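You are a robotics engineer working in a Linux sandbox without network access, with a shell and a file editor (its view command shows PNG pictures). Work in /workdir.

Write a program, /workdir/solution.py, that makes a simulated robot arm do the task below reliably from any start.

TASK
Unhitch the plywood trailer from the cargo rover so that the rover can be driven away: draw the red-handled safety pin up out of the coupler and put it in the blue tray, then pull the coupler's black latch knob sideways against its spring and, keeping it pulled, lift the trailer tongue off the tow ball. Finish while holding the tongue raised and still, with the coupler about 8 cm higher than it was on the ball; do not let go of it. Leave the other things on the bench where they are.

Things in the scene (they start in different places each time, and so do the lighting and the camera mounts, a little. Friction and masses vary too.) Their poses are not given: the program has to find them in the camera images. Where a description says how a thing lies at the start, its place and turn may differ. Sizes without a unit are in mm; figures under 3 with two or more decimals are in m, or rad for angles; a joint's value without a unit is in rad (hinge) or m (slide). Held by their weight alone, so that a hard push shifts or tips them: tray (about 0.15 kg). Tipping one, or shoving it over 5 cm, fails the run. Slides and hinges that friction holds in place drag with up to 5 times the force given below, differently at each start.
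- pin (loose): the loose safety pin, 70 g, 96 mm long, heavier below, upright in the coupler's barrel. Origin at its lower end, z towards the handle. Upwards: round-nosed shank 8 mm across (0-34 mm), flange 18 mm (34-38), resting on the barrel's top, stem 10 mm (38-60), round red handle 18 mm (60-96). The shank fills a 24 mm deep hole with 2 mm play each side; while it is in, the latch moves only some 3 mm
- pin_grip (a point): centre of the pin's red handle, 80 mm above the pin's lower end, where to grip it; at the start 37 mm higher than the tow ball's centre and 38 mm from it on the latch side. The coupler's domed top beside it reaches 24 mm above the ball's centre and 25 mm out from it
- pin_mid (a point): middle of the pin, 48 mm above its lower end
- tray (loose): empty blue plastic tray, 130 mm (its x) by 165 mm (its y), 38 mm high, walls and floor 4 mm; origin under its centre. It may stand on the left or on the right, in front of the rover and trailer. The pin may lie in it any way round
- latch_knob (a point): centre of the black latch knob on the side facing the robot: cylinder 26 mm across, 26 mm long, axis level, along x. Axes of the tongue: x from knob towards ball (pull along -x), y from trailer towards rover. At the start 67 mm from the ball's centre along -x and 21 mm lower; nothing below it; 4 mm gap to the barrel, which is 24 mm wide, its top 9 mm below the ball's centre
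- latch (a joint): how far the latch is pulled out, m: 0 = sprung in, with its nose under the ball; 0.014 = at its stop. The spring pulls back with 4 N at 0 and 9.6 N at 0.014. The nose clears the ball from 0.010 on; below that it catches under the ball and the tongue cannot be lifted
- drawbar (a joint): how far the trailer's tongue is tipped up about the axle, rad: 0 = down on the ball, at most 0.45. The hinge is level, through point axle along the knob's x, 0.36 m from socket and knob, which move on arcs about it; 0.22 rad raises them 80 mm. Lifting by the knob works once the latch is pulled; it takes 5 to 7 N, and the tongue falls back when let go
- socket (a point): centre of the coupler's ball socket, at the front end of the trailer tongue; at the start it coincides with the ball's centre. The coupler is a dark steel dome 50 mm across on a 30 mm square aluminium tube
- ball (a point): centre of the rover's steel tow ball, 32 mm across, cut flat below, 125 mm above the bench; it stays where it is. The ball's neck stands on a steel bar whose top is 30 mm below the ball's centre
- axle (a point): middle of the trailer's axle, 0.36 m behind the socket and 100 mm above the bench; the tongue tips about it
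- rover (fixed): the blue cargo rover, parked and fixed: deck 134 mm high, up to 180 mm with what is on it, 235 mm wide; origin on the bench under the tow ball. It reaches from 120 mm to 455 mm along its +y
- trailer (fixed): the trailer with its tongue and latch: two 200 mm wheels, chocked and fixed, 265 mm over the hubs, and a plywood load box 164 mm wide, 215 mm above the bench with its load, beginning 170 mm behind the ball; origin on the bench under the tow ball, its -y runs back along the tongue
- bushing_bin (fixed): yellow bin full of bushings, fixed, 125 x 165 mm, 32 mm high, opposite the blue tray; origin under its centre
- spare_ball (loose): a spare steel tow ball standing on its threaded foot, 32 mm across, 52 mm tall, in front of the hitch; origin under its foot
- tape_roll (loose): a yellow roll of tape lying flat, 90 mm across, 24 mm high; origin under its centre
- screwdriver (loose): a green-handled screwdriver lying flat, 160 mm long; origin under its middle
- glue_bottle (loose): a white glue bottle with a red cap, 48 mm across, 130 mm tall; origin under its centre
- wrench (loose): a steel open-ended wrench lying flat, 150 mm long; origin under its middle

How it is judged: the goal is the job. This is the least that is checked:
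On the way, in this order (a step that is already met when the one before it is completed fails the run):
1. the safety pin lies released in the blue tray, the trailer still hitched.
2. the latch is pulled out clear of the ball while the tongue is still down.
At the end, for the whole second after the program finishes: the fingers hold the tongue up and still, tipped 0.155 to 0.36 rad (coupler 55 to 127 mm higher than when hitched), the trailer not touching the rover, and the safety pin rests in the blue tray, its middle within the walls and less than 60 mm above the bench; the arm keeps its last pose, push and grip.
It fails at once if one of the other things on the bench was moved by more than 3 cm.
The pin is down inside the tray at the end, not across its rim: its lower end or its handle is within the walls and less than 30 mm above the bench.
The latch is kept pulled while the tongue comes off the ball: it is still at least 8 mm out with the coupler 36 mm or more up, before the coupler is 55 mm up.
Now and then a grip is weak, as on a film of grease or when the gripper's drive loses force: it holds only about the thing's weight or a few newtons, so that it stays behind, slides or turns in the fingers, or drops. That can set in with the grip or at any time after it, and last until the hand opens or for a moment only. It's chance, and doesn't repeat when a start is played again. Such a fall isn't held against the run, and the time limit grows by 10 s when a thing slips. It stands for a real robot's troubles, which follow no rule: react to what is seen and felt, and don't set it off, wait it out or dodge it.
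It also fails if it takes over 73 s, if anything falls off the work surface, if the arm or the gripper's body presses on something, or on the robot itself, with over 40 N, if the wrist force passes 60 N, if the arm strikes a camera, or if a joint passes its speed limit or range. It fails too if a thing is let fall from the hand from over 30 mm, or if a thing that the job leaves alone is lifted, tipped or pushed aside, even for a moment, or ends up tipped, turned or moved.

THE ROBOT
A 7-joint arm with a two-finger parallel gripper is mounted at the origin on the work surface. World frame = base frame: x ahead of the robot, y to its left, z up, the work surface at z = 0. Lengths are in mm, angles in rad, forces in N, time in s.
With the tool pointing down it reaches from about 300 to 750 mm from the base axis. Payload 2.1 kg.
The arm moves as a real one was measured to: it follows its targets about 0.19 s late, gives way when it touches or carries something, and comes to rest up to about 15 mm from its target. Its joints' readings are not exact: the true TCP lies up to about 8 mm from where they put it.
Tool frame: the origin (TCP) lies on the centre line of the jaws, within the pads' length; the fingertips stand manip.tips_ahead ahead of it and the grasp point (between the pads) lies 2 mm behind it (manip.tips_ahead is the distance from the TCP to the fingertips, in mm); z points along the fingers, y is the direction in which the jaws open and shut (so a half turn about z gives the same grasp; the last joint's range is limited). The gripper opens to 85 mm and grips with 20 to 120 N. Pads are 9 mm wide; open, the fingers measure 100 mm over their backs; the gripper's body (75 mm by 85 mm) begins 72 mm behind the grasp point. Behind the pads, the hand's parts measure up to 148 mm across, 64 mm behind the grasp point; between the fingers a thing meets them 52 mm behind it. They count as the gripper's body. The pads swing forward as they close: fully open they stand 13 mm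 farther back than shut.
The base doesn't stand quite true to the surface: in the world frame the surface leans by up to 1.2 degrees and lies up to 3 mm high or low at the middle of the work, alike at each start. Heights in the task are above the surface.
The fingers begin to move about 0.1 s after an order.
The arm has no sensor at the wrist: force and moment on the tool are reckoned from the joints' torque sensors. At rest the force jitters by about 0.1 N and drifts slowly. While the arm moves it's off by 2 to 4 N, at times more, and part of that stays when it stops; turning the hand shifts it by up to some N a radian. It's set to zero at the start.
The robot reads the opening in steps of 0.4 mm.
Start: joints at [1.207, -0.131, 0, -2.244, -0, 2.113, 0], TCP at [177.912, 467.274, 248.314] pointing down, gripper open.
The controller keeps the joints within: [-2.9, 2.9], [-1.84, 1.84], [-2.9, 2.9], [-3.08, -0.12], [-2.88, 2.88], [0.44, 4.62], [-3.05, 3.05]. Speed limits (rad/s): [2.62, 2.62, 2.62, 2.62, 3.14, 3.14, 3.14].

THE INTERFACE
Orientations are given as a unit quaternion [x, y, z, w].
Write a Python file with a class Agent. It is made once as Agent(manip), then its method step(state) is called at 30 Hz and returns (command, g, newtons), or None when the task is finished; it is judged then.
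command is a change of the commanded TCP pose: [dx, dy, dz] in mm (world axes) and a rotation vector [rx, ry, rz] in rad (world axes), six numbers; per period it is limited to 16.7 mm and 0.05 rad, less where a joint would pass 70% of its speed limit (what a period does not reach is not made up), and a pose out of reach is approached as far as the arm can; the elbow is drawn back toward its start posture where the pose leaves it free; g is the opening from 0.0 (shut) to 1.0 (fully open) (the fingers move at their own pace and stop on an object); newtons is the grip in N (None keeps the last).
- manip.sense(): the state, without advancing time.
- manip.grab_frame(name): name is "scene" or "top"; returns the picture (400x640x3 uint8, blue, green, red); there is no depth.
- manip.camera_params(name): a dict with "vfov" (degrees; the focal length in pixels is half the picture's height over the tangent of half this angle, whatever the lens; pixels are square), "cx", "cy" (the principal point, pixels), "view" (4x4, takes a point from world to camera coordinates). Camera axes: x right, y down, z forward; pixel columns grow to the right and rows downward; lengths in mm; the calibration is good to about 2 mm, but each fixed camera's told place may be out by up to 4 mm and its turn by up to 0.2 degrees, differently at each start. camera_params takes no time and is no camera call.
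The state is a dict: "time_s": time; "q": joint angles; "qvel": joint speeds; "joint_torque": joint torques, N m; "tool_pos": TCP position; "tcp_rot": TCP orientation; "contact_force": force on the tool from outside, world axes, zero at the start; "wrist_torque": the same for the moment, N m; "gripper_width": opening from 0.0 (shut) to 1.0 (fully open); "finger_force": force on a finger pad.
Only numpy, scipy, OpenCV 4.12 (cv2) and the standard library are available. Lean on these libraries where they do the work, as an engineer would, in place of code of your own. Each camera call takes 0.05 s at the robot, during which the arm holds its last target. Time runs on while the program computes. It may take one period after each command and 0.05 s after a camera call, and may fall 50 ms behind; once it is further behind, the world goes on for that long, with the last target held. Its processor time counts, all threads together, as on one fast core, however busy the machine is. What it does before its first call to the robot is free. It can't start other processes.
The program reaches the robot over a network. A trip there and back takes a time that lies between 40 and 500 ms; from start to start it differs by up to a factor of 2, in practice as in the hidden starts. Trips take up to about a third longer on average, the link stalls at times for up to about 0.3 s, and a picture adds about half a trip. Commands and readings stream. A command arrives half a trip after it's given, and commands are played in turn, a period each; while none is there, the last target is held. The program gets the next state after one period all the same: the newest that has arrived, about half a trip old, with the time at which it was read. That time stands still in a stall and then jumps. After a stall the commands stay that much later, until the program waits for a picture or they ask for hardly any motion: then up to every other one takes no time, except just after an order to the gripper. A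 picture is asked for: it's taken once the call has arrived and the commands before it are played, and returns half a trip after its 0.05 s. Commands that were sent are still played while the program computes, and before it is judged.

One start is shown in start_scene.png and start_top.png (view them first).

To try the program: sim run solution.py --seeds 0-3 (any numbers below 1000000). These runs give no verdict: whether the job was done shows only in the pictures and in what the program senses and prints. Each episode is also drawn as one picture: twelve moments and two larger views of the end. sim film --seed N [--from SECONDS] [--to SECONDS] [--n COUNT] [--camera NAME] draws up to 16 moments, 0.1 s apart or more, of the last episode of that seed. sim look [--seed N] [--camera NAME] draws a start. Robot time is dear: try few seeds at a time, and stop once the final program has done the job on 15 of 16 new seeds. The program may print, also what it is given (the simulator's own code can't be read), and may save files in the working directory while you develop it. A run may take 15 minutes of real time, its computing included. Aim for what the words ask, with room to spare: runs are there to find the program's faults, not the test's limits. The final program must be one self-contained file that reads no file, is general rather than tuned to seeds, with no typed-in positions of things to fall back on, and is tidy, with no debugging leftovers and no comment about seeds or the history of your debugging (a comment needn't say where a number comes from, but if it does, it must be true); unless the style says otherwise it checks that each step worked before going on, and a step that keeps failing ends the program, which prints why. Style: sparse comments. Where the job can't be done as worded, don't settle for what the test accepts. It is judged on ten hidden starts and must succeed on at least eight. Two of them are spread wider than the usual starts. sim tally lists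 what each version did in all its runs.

View /workdir/start_scene.png

View /workdir/start_top.png

```bash
cd /workdir; ls -la; sim --help; sim run --help; sim look --help; sim film --help; nproc; python3 -V
```

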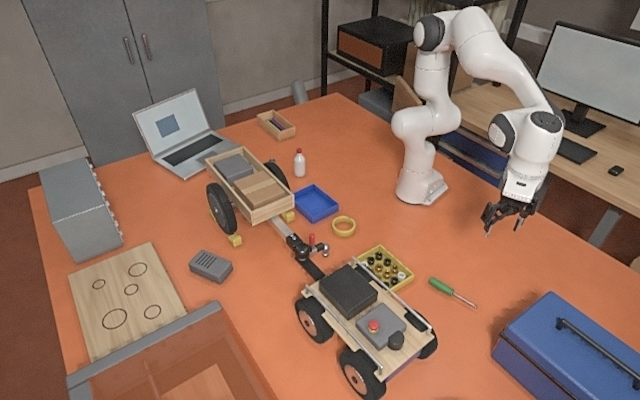

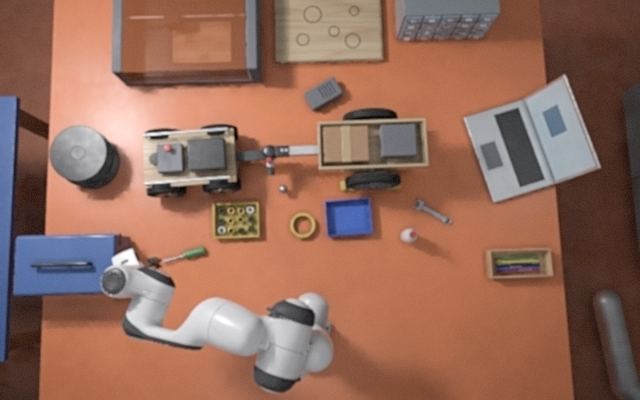

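```text
total 736
drwxr-xr-x  3 agent agent   4096 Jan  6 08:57 .
drwxr-xr-x 23 root  root    4096 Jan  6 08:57 ..
drwxr-xr-x  2 agent agent   4096 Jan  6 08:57 pics
-rw-r--r--  1 agent agent 389065 Jan  1  1970 start_scene.png
-rw-r--r--  1 agent agent 348791 Jan  1  1970 start_top.png
usage: sim [-h] {run,look,film,tally} ...

positional arguments:
  {run,look,film,tally}

options:
  -h, --help            show this help message and exit
usage: sim run [-h] [--seeds SEEDS] [--film] program

positional arguments:
  program

options:
  -h, --help     show this help message and exit
  --seeds SEEDS
  --film
usage: sim look [-h] [--seed SEED] [--camera CAMERA]

options:
  -h, --help       show this help message and exit
  --seed SEED
  --camera CAMERA
usage: sim film [-h] [--seed SEED] [--from START] [--to STOP] [--n N]
                [--camera CAMERA]

options:
  -h, --help       show this help message and exit
  --seed SEED
  --from START
  --to STOP
  --n N
  --camera CAMERA
4
Python 3.13.15
```

```bash
cd /workdir; mkdir -p data; cat > probe.py <<'E'
import numpy as np, cv2, pickle, time
class Agent:
    def __init__(s, m):
        s.m=m
        d={'tips':m.tips_ahead,'st':m.sense()}
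        for c in('scene','top'):
            d[c]=[m.grab_frame(c) for i in range(3)]; d[c+'_p']=m.camera_params(c)
            print(m.sense()['time_s'])
        print(d['tips'],d['st'],d['scene_p'],d['top_p'],[a for a in dir(m) if a[0]!='_'])
        pickle.dump(d,open('data/p_%d.pkl'%(time.time()*1000),'wb'))
    def step(s,st): return None
E
sim run probe.py --seeds 0-3; ls data pics; sim look --seed 5; sim look --seed 5 --camera foo
```

```text
seed 0: ran (2.85 s)
  peaks (forces smoothed over 0.04 s; joint_speed as a share of its limit): {'wrist_N': 0.04, 'joint_speed': 0.0}
  printed:
    0.7083
    1.4667
    17.0 {'time_s': 0.0, 'q': array([ 1.20697014e+00, -1.32247226e-01, -4.37684143e-04, -2.24294993e+00,
           -4.30648291e-07,  2.11254873e+00,  3.56399224e-05]), 'qvel': array([-0.00214946, -0.00081136, -0.00164213, -0.00049973,  0.00115983,
            0.00261924,  0.00039843]), 'joint_torque': array([ 5.64585664e-01, -2.61145312e+01,  5.44742192e-01,  2.28981351e+01,
            6.89511526e-01,  2.32218647e+00,  6.88878664e-03]), 'tool_pos': array([178.27374704, 467.58680783, 249.22380758]), 'tcp_rot': array([ 8.23495590e-01,  5.67321919e-01,  7.43803681e-04, -5.47278342e-04]), 'contact_force': array([0., 0., 0.]), 'wrist_torque': array([-0.00420606, -0.00272063, -0.00632658]), 'finger_force': 0.0, 'gripper_width': 0.9985362997658079} {'vfov': 53.493104971604026, 'cx': 310.78965049927245, 'cy': 200.0348667802228, 'view': array([[-8.14523196e-01,  5.79992676e-01, -1.26672334e-02,
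             3.79457150e+02],
           [ 4.03342420e-01,  5.50476993e-01, -7.30951416e-01,
            -7.22470837e+01],
           [-4.16973447e-01, -6.00486116e-01, -6.82311929e-01,
             1.66159005e+03],
           [ 0.00000000e+00,  0.00000000e+00,  0.00000000e+00,
             1.00000000e+00]])} {'vfov': 41.060384400804345, 'cx': 320.28375301317055, 'cy': 199.1513039399021, 'view': array([[-5.97760173e-03, -9.99951784e-01,  7.79083575e-03,
            -5.97428501e+01],
           [-9.86718936e-01,  4.63343207e-03, -1.62370790e-01,
             4.59433642e+02],
           [ 1.62326863e-01, -8.65795307e-03, -9.86699057e-01,
             1.91563114e+03],
           [ 0.00000000e+00,  0.00000000e+00,  0.00000000e+00,
             1.00000000e+00]])} ['MotionError', 'camera_params', 'grab_frame', 'sense', 'tips_ahead']
seed 1: ran (2.95 s)
  peaks (forces smoothed over 0.04 s; joint_speed as a share of its limit): {'wrist_N': 0.04, 'joint_speed': 0.0}
  printed:
    0.7583
    1.5833
    17.0 {'time_s': 0.0, 'q': array([ 1.20699296e+00, -1.32226320e-01, -4.69496964e-04, -2.24297264e+00,
            6.01335192e-06,  2.11260906e+00, -9.44889577e-06]), 'qvel': array([-1.82967166e-03,  8.01279996e-07,  2.53019026e-03,  1.39215314e-03,
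            1.43434561e-03,  9.59259760e-04,  1.02496392e-03]), 'joint_torque': array([ 5.67193872e-01, -2.60951236e+01,  5.54072104e-01,  2.29212376e+01,
            7.06799517e-01,  2.32964033e+00,  6.58491675e-03]), 'tool_pos': array([178.27844179, 467.59139322, 249.20823432]), 'tcp_rot': array([ 8.23486211e-01,  5.67335519e-01,  7.47950141e-04, -5.56000041e-04]), 'contact_force': array([0., 0., 0.]), 'wrist_torque': array([ 0.00624313, -0.01428399,  0.00422606]), 'finger_force': 0.0, 'gripper_width': 0.9985362997658079} {'vfov': 53.493104971604026, 'cx': 310.78965049927245, 'cy': 200.0348667802228, 'view': array([[-8.03657895e-01,  5.94928909e-01, -1.39133601e-02,
             3.72232461e+02],
           [ 4.12321854e-01,  5.39820690e-01, -7.33883037e-01,
            -8.52705844e+01],
           [-4.29097514e-01, -5.95527679e-01, -6.79133350e-01,
             1.62982193e+03],
           [ 0.00000000e+00,  0.00000000e+00,  0.00000000e+00,
             1.00000000e+00]])} {'vfov': 41.060384400804345, 'cx': 320.28375301317055, 'cy': 199.1513039399021, 'view': array([[-2.00347322e-02, -9.99795243e-01,  2.84274472e-03,
            -3.84066223e+01],
           [-9.85726163e-01,  1.92772599e-02, -1.67249273e-01,
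             4.57849709e+02],
           [ 1.67160227e-01, -6.15296224e-03, -9.85910543e-01,
             1.93812973e+03],
           [ 0.00000000e+00,  0.00000000e+00,  0.00000000e+00,
             1.00000000e+00]])} ['MotionError', 'camera_params', 'grab_frame', 'sense', 'tips_ahead']
seed 2: ran (2.59 s)
  peaks (forces smoothed over 0.04 s; joint_speed as a share of its limit): {'wrist_N': 0.04, 'joint_speed': 0.0}
  printed:
    0.6417
    1.2417
    17.0 {'time_s': 0.0, 'q': array([ 1.20702366e+00, -1.32225540e-01, -4.54825458e-04, -2.24295206e+00,
           -1.88051352e-05,  2.11262736e+00,  5.75367890e-06]), 'qvel': array([ 0.00140068,  0.00087335,  0.00147958, -0.00209404,  0.00116438,
           -0.00015659,  0.00034896]), 'joint_torque': array([ 5.64235545e-01, -2.61129376e+01,  5.25066000e-01,  2.28979234e+01,
            6.94828429e-01,  2.32350363e+00, -1.41035371e-02]), 'tool_pos': array([178.266776  , 467.61026333, 249.21893682]), 'tcp_rot': array([ 8.23474048e-01,  5.67353142e-01,  7.70205083e-04, -5.57274351e-04]), 'contact_force': array([0., 0., 0.]), 'wrist_torque': array([ 0.00157231,  0.00820284, -0.00446758]), 'finger_force': 0.0, 'gripper_width': 0.9985362997658079} {'vfov': 53.493104971604026, 'cx': 310.78965049927245, 'cy': 200.0348667802228, 'view': array([[-8.04756071e-01,  5.92299485e-01, -3.93571495e-02,
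             4.01430897e+02],
           [ 4.22879501e-01,  5.25510268e-01, -7.38249203e-01,
            -8.37227651e+01],
           [-4.16582037e-01, -6.10753860e-01, -6.73378889e-01,
             1.66298755e+03],
           [ 0.00000000e+00,  0.00000000e+00,  0.00000000e+00,
             1.00000000e+00]])} {'vfov': 41.060384400804345, 'cx': 320.28375301317055, 'cy': 199.1513039399021, 'view': array([[ 1.44219706e-02, -9.99573491e-01,  2.53937520e-02,
            -6.98711122e+01],
           [-9.86135543e-01, -1.84177238e-02, -1.64916579e-01,
             4.62265004e+02],
           [ 1.65313936e-01, -2.26632594e-02, -9.85980567e-01,
             1.93981390e+03],
           [ 0.00000000e+00,  0.00000000e+00,  0.00000000e+00,
             1.00000000e+00]])} ['MotionError', 'camera_params', 'grab_frame', 'sense', 'tips_ahead']
seed 3: ran (2.43 s)
  peaks (forces smoothed over 0.04 s; joint_speed as a share of its limit): {'wrist_N': 0.04, 'joint_speed': 0.0}
  printed:
    0.5
    1.0833
    17.0 {'time_s': 0.0, 'q': array([ 1.20700154e+00, -1.32229644e-01, -4.77609561e-04, -2.24295465e+00,
            3.67153621e-05,  2.11259704e+00,  1.29468294e-05]), 'qvel': array([ 2.59147932e-04,  1.30495491e-03, -2.62554133e-04, -1.58486376e-03,
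            1.04873849e-04, -2.03134041e-03,  6.37727985e-05]), 'joint_torque': array([ 5.83939257e-01, -2.61046499e+01,  5.35198463e-01,  2.28801994e+01,
            6.94323869e-01,  2.33476826e+00,  1.06353535e-02]), 'tool_pos': array([178.27400014, 467.59761891, 249.21711331]), 'tcp_rot': array([ 8.23496892e-01,  5.67320008e-01,  7.43998837e-04, -5.69921873e-04]), 'contact_force': array([0., 0., 0.]), 'wrist_torque': array([-0.00415507, -0.0057763 , -0.00883297]), 'finger_force': 0.0, 'gripper_width': 0.9985362997658079} {'vfov': 53.493104971604026, 'cx': 310.78965049927245, 'cy': 200.0348667802228, 'view': array([[-8.07748027e-01,  5.88985206e-01, -2.52893622e-02,
             4.00409926e+02],
           [ 4.14610566e-01,  5.37064266e-01, -7.34615581e-01,
            -7.84002268e+01],
           [-4.19095697e-01, -6.03869523e-01, -6.78012091e-01,
             1.65557578e+03],
           [ 0.00000000e+00,  0.00000000e+00,  0.00000000e+00,
             1.00000000e+00]])} {'vfov': 41.060384400804345, 'cx': 320.28375301317055, 'cy': 199.1513039399021, 'view': array([[ 2.31561929e-02, -9.99720695e-01,  4.72469845e-03,
            -4.71400606e+01],
           [-9.88945946e-01, -2.35984467e-02, -1.46386575e-01,
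             4.38609644e+02],
           [ 1.46457184e-01, -1.28271560e-03, -9.89216178e-01,
             1.94891902e+03],
           [ 0.00000000e+00,  0.00000000e+00,  0.00000000e+00,
             1.00000000e+00]])} ['MotionError', 'camera_params', 'grab_frame', 'sense', 'tips_ahead']
4 run
data:
p_1799226199849.pkl
p_1799226199898.pkl
p_1799226200114.pkl
p_1799226201243.pkl

pics:
picture: /workdir/pics/look_1.png
refused: cameras: scene, top
```

```bash
cd /workdir; cat > v.py <<'E'
import pickle,glob,cv2,numpy as np
def proj(p,P):
    V=p['view'];f=200/np.tan(np.radians(p['vfov']/2));c=np.atleast_2d(P)@V[:3,:3].T+V[:3,3]
    return c[:,:2]/c[:,2:]*f+[p['cx'],p['cy']]
if __name__=='__main__':
  rows=[];full=[]
  for f in sorted(glob.glob('data/p_*')):
    d=pickle.load(open(f,'rb'));r=[]
    for c in('scene','top'):
        V=d[c+'_p']['view'];print(-V[:3,:3].T@V[:3,3])
        u=proj(d[c+'_p'],[560,0,125])[0].astype(int)
        im=np.mean(d[c],0).astype(np.uint8)
        print(np.std(d[c][0].astype(float)-d[c][1]))
        r.append(cv2.resize(im[u[1]-30:u[1]+30,u[0]-60:u[0]+60],None,fx=7,fy=7,interpolation=cv2.INTER_CUBIC))
    rows.append(np.hstack(r));full.append(np.hstack([d['scene'][0],d['top'][0]]))
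  cv2.imwrite('o.png',np.vstack(rows));cv2.imwrite('o2.png',np.vstack(full))
E
python3 v.py; ls pics; python3 -c "import cv2;print(cv2.imread('pics/look_1.png').shape)"
```

View /workdir/o.png

View /workdir/o2.png

```text
[1049.78057754  806.02219754 1075.03248324]
2.7955760062397417
[ 149.41962102  -34.27647897 1992.33151105]
2.4980369754820786
[1051.22933581  821.90592757 1073.81162312]
2.9742179838670535
[ 136.18535896  -17.36493679 1990.62826083]
2.8088432246059893
[1033.65901873  795.18304303 1049.46679311]
2.898412483869283
[ 126.56676448  -35.29960707 1987.5067501 ]
2.434344874540311
[1031.0558969   817.4497477  1085.72027978]
2.9561162702271373
[ 142.01636233  -45.28327963 1965.21548755]
2.495026804781171
look_1.png
(400, 640, 3)
```

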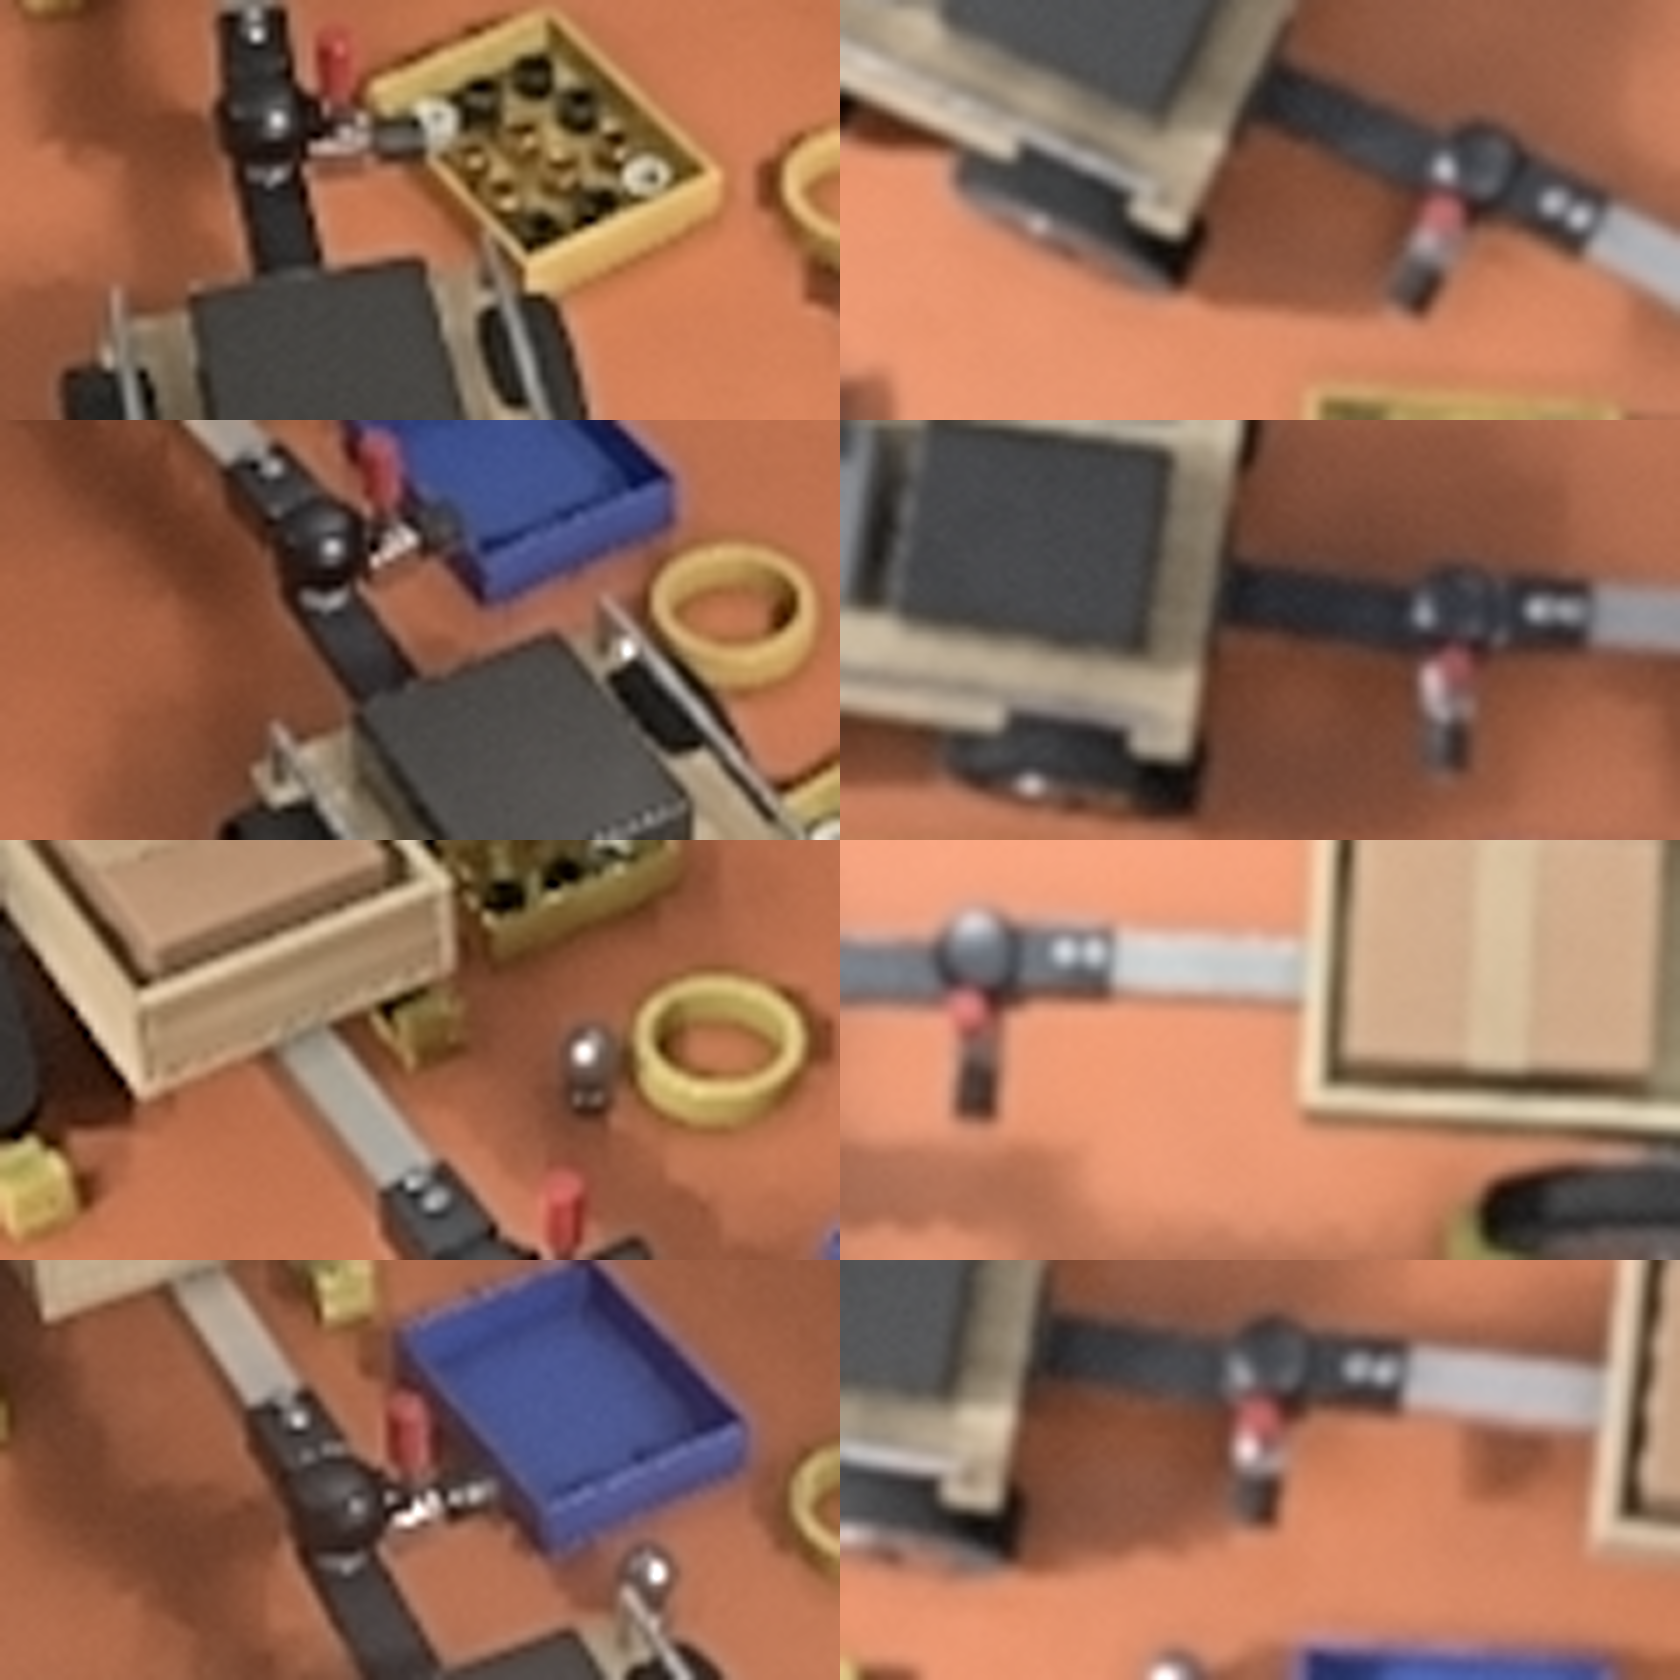

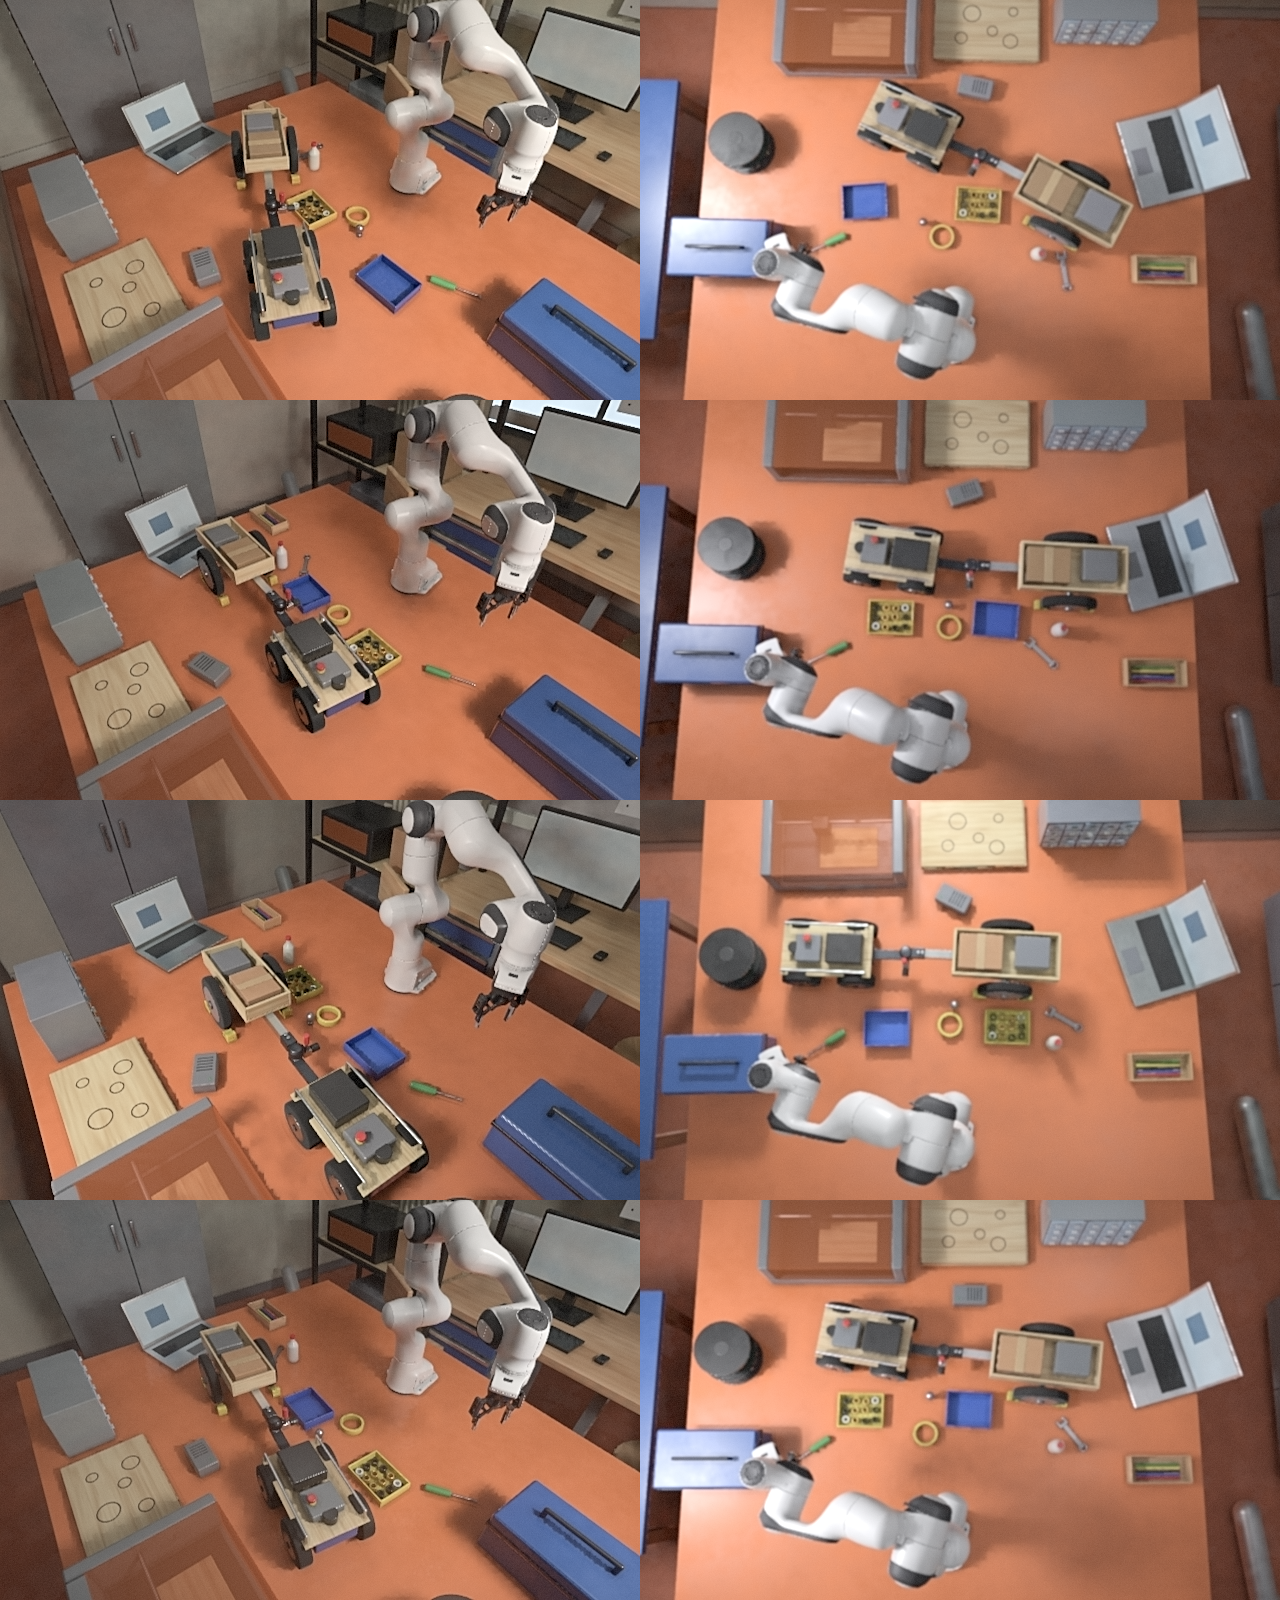

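```bash
cd /workdir; cat > v2.py <<'E'
import pickle,glob,cv2,numpy as np
rows=[]
for f in sorted(glob.glob('data/p_*'))[:4]:
    d=pickle.load(open(f,'rb'));r=[]
    for c in('scene','top'):
        im=cv2.GaussianBlur(d[c][0].astype(np.float32),(0,0),0.7)
        b,g,R=cv2.split(im)
        red=((R-g)-2.0*np.maximum(g-b,0))/(R+20)
        blue=(b-np.maximum(g,R))/(b+20)
        o=np.dstack([np.clip(blue*2,0,1),(R-b)/(R+20)*0.5,np.clip(red*2,0,1)]).clip(0,1)
        r.append((o*255).astype(np.uint8))
        n,l,st,ce=cv2.connectedComponentsWithStats((red>0.2).astype(np.uint8))
        print(c,[(tuple(ce[i].round().tolist()),int(st[i,4]),round(float(red[l==i].max()),2)) for i in range(1,n) if st[i,4]>2])
    rows.append(np.hstack(r))
cv2.imwrite('o.png',np.vstack(rows))
E
python3 v2.py
for s in 10 11 12 13 14 15 16 17 18 19 20 21; do sim look --seed $s --camera top; done
python3 -c "
import cv2,numpy as np
I=[cv2.imread('pics/look_%d.png'%i) for i in range(2,14)]
cv2.imwrite('o2.png',np.vstack([np.hstack(I[i:i+3]) for i in range(0,12,3)]))"
```

View /workdir/o.png

View /workdir/o2.png

```text
scene [((314.0, 144.0), 21, 0.34), ((466.0, 161.0), 63, 0.26), ((282.0, 197.0), 56, 0.42), ((478.0, 208.0), 3, 0.29), ((509.0, 218.0), 4, 0.25), ((385.0, 289.0), 416, 0.38), ((277.0, 276.0), 64, 0.45), ((544.0, 278.0), 4, 0.23), ((534.0, 284.0), 6, 0.22), ((528.0, 290.0), 4, 0.22), ((514.0, 300.0), 4, 0.22), ((510.0, 304.0), 4, 0.21), ((529.0, 362.0), 2145, 0.31), ((295.0, 324.0), 95, 0.33), ((574.0, 386.0), 10, 0.23), ((582.0, 392.0), 4, 0.21), ((587.0, 396.0), 3, 0.21)]
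top [((34.0, 152.0), 574, 0.35), ((256.0, 104.0), 54, 0.42), ((336.0, 161.0), 53, 0.36), ((227.0, 200.0), 270, 0.29), ((135.0, 227.0), 114, 0.32), ((25.0, 250.0), 18, 0.24), ((402.0, 253.0), 25, 0.33), ((23.0, 302.0), 266, 0.31), ((524.0, 276.0), 143, 0.35), ((60.0, 277.0), 4, 0.21), ((72.0, 277.0), 10, 0.22), ((89.0, 278.0), 21, 0.23), ((113.0, 278.0), 9, 0.24)]
scene [((271.0, 118.0), 36, 0.29), ((484.0, 136.0), 9, 0.21), ((280.0, 143.0), 21, 0.35), ((468.0, 161.0), 86, 0.28), ((316.0, 199.0), 176, 0.35), ((289.0, 189.0), 139, 0.52), ((478.0, 205.0), 4, 0.27), ((510.0, 212.0), 4, 0.24), ((320.0, 265.0), 52, 0.41), ((536.0, 281.0), 22, 0.24), ((291.0, 279.0), 5, 0.27), ((295.0, 280.0), 3, 0.28), ((521.0, 293.0), 3, 0.23), ((347.0, 307.0), 116, 0.38), ((514.0, 299.0), 3, 0.22), ((507.0, 305.0), 5, 0.23), ((532.0, 358.0), 2369, 0.35), ((306.0, 325.0), 3, 0.21), ((311.0, 331.0), 7, 0.4)]
top [((23.0, 163.0), 661, 0.34), ((54.0, 119.0), 20, 0.41), ((234.0, 139.0), 43, 0.39), ((331.0, 172.0), 55, 0.35), ((35.0, 200.0), 8, 0.21), ((356.0, 219.0), 343, 0.29), ((34.0, 205.0), 4, 0.21), ((31.0, 211.0), 37, 0.22), ((125.0, 233.0), 122, 0.3), ((424.0, 227.0), 34, 0.38), ((14.0, 244.0), 42, 0.23), ((11.0, 265.0), 18, 0.22), ((14.0, 304.0), 366, 0.35), ((510.0, 280.0), 161, 0.38), ((85.0, 285.0), 68, 0.24)]
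scene [((264.0, 114.0), 39, 0.28), ((288.0, 137.0), 22, 0.32), ((464.0, 158.0), 255, 0.37), ((376.0, 259.0), 377, 0.35), ((306.0, 239.0), 78, 0.44), ((540.0, 278.0), 5, 0.23), ((534.0, 282.0), 6, 0.22), ((516.0, 298.0), 26, 0.23), ((498.0, 315.0), 14, 0.29), ((35.0, 316.0), 3, 0.26), ((506.0, 363.0), 169, 0.27), ((361.0, 335.0), 108, 0.49), ((629.0, 338.0), 3, 0.22), ((42.0, 342.0), 3, 0.24), ((43.0, 347.0), 3, 0.27), ((50.0, 374.0), 4, 0.26), ((51.0, 377.0), 3, 0.22)]
top [((21.0, 101.0), 50, 0.24), ((28.0, 190.0), 220, 0.33), ((166.0, 138.0), 41, 0.39), ((264.0, 159.0), 52, 0.35), ((245.0, 230.0), 250, 0.26), ((74.0, 233.0), 4, 0.21), ((84.0, 233.0), 7, 0.21), ((100.0, 232.0), 10, 0.21), ((130.0, 240.0), 88, 0.3), ((418.0, 242.0), 26, 0.35), ((519.0, 274.0), 147, 0.36), ((22.0, 306.0), 104, 0.25), ((106.0, 293.0), 22, 0.23), ((64.0, 294.0), 31, 0.24), ((12.0, 353.0), 49, 0.25)]
scene [((270.0, 114.0), 40, 0.28), ((292.0, 136.0), 21, 0.31), ((464.0, 162.0), 76, 0.27), ((305.0, 209.0), 390, 0.43), ((522.0, 363.0), 2914, 0.31), ((311.0, 297.0), 65, 0.38), ((358.0, 331.0), 3, 0.24), ((333.0, 344.0), 97, 0.3)]
top [((22.0, 169.0), 656, 0.4), ((206.0, 123.0), 52, 0.43), ((50.0, 128.0), 6, 0.33), ((302.0, 158.0), 62, 0.38), ((328.0, 209.0), 326, 0.3), ((31.0, 210.0), 3, 0.2), ((32.0, 216.0), 7, 0.21), ((58.0, 228.0), 3, 0.2), ((124.0, 234.0), 69, 0.29), ((420.0, 244.0), 32, 0.36), ((517.0, 277.0), 189, 0.38), ((12.0, 315.0), 304, 0.3)]
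picture: /workdir/pics/look_3.png
picture: /workdir/pics/look_4.png
picture: /workdir/pics/look_5.png
picture: /workdir/pics/look_6.png
picture: /workdir/pics/look_7.png
picture: /workdir/pics/look_8.png
picture: /workdir/pics/look_9.png
picture: /workdir/pics/look_10.png
picture: /workdir/pics/look_11.png
picture: /workdir/pics/look_12.png
picture: /workdir/pics/look_13.png
picture: /workdir/pics/look_14.png
[ WARN:0@0.017] global loadsave.cpp:275 findDecoder imread_('pics/look_2.png'): can't open/read file: check file path/integrity
Traceback (most recent call last):
  File "<string>", line 4, in <module>
    cv2.imwrite('o2.png',np.vstack([np.hstack(I[i:i+3]) for i in range(0,12,3)]))
                                    ~~~~~~~~~^^^^^^^^^^
ValueError: all the input arrays must have same number of dimensions, but the array at index 0 has 1 dimension(s) and the array at index 1 has 3 dimension(s)
```

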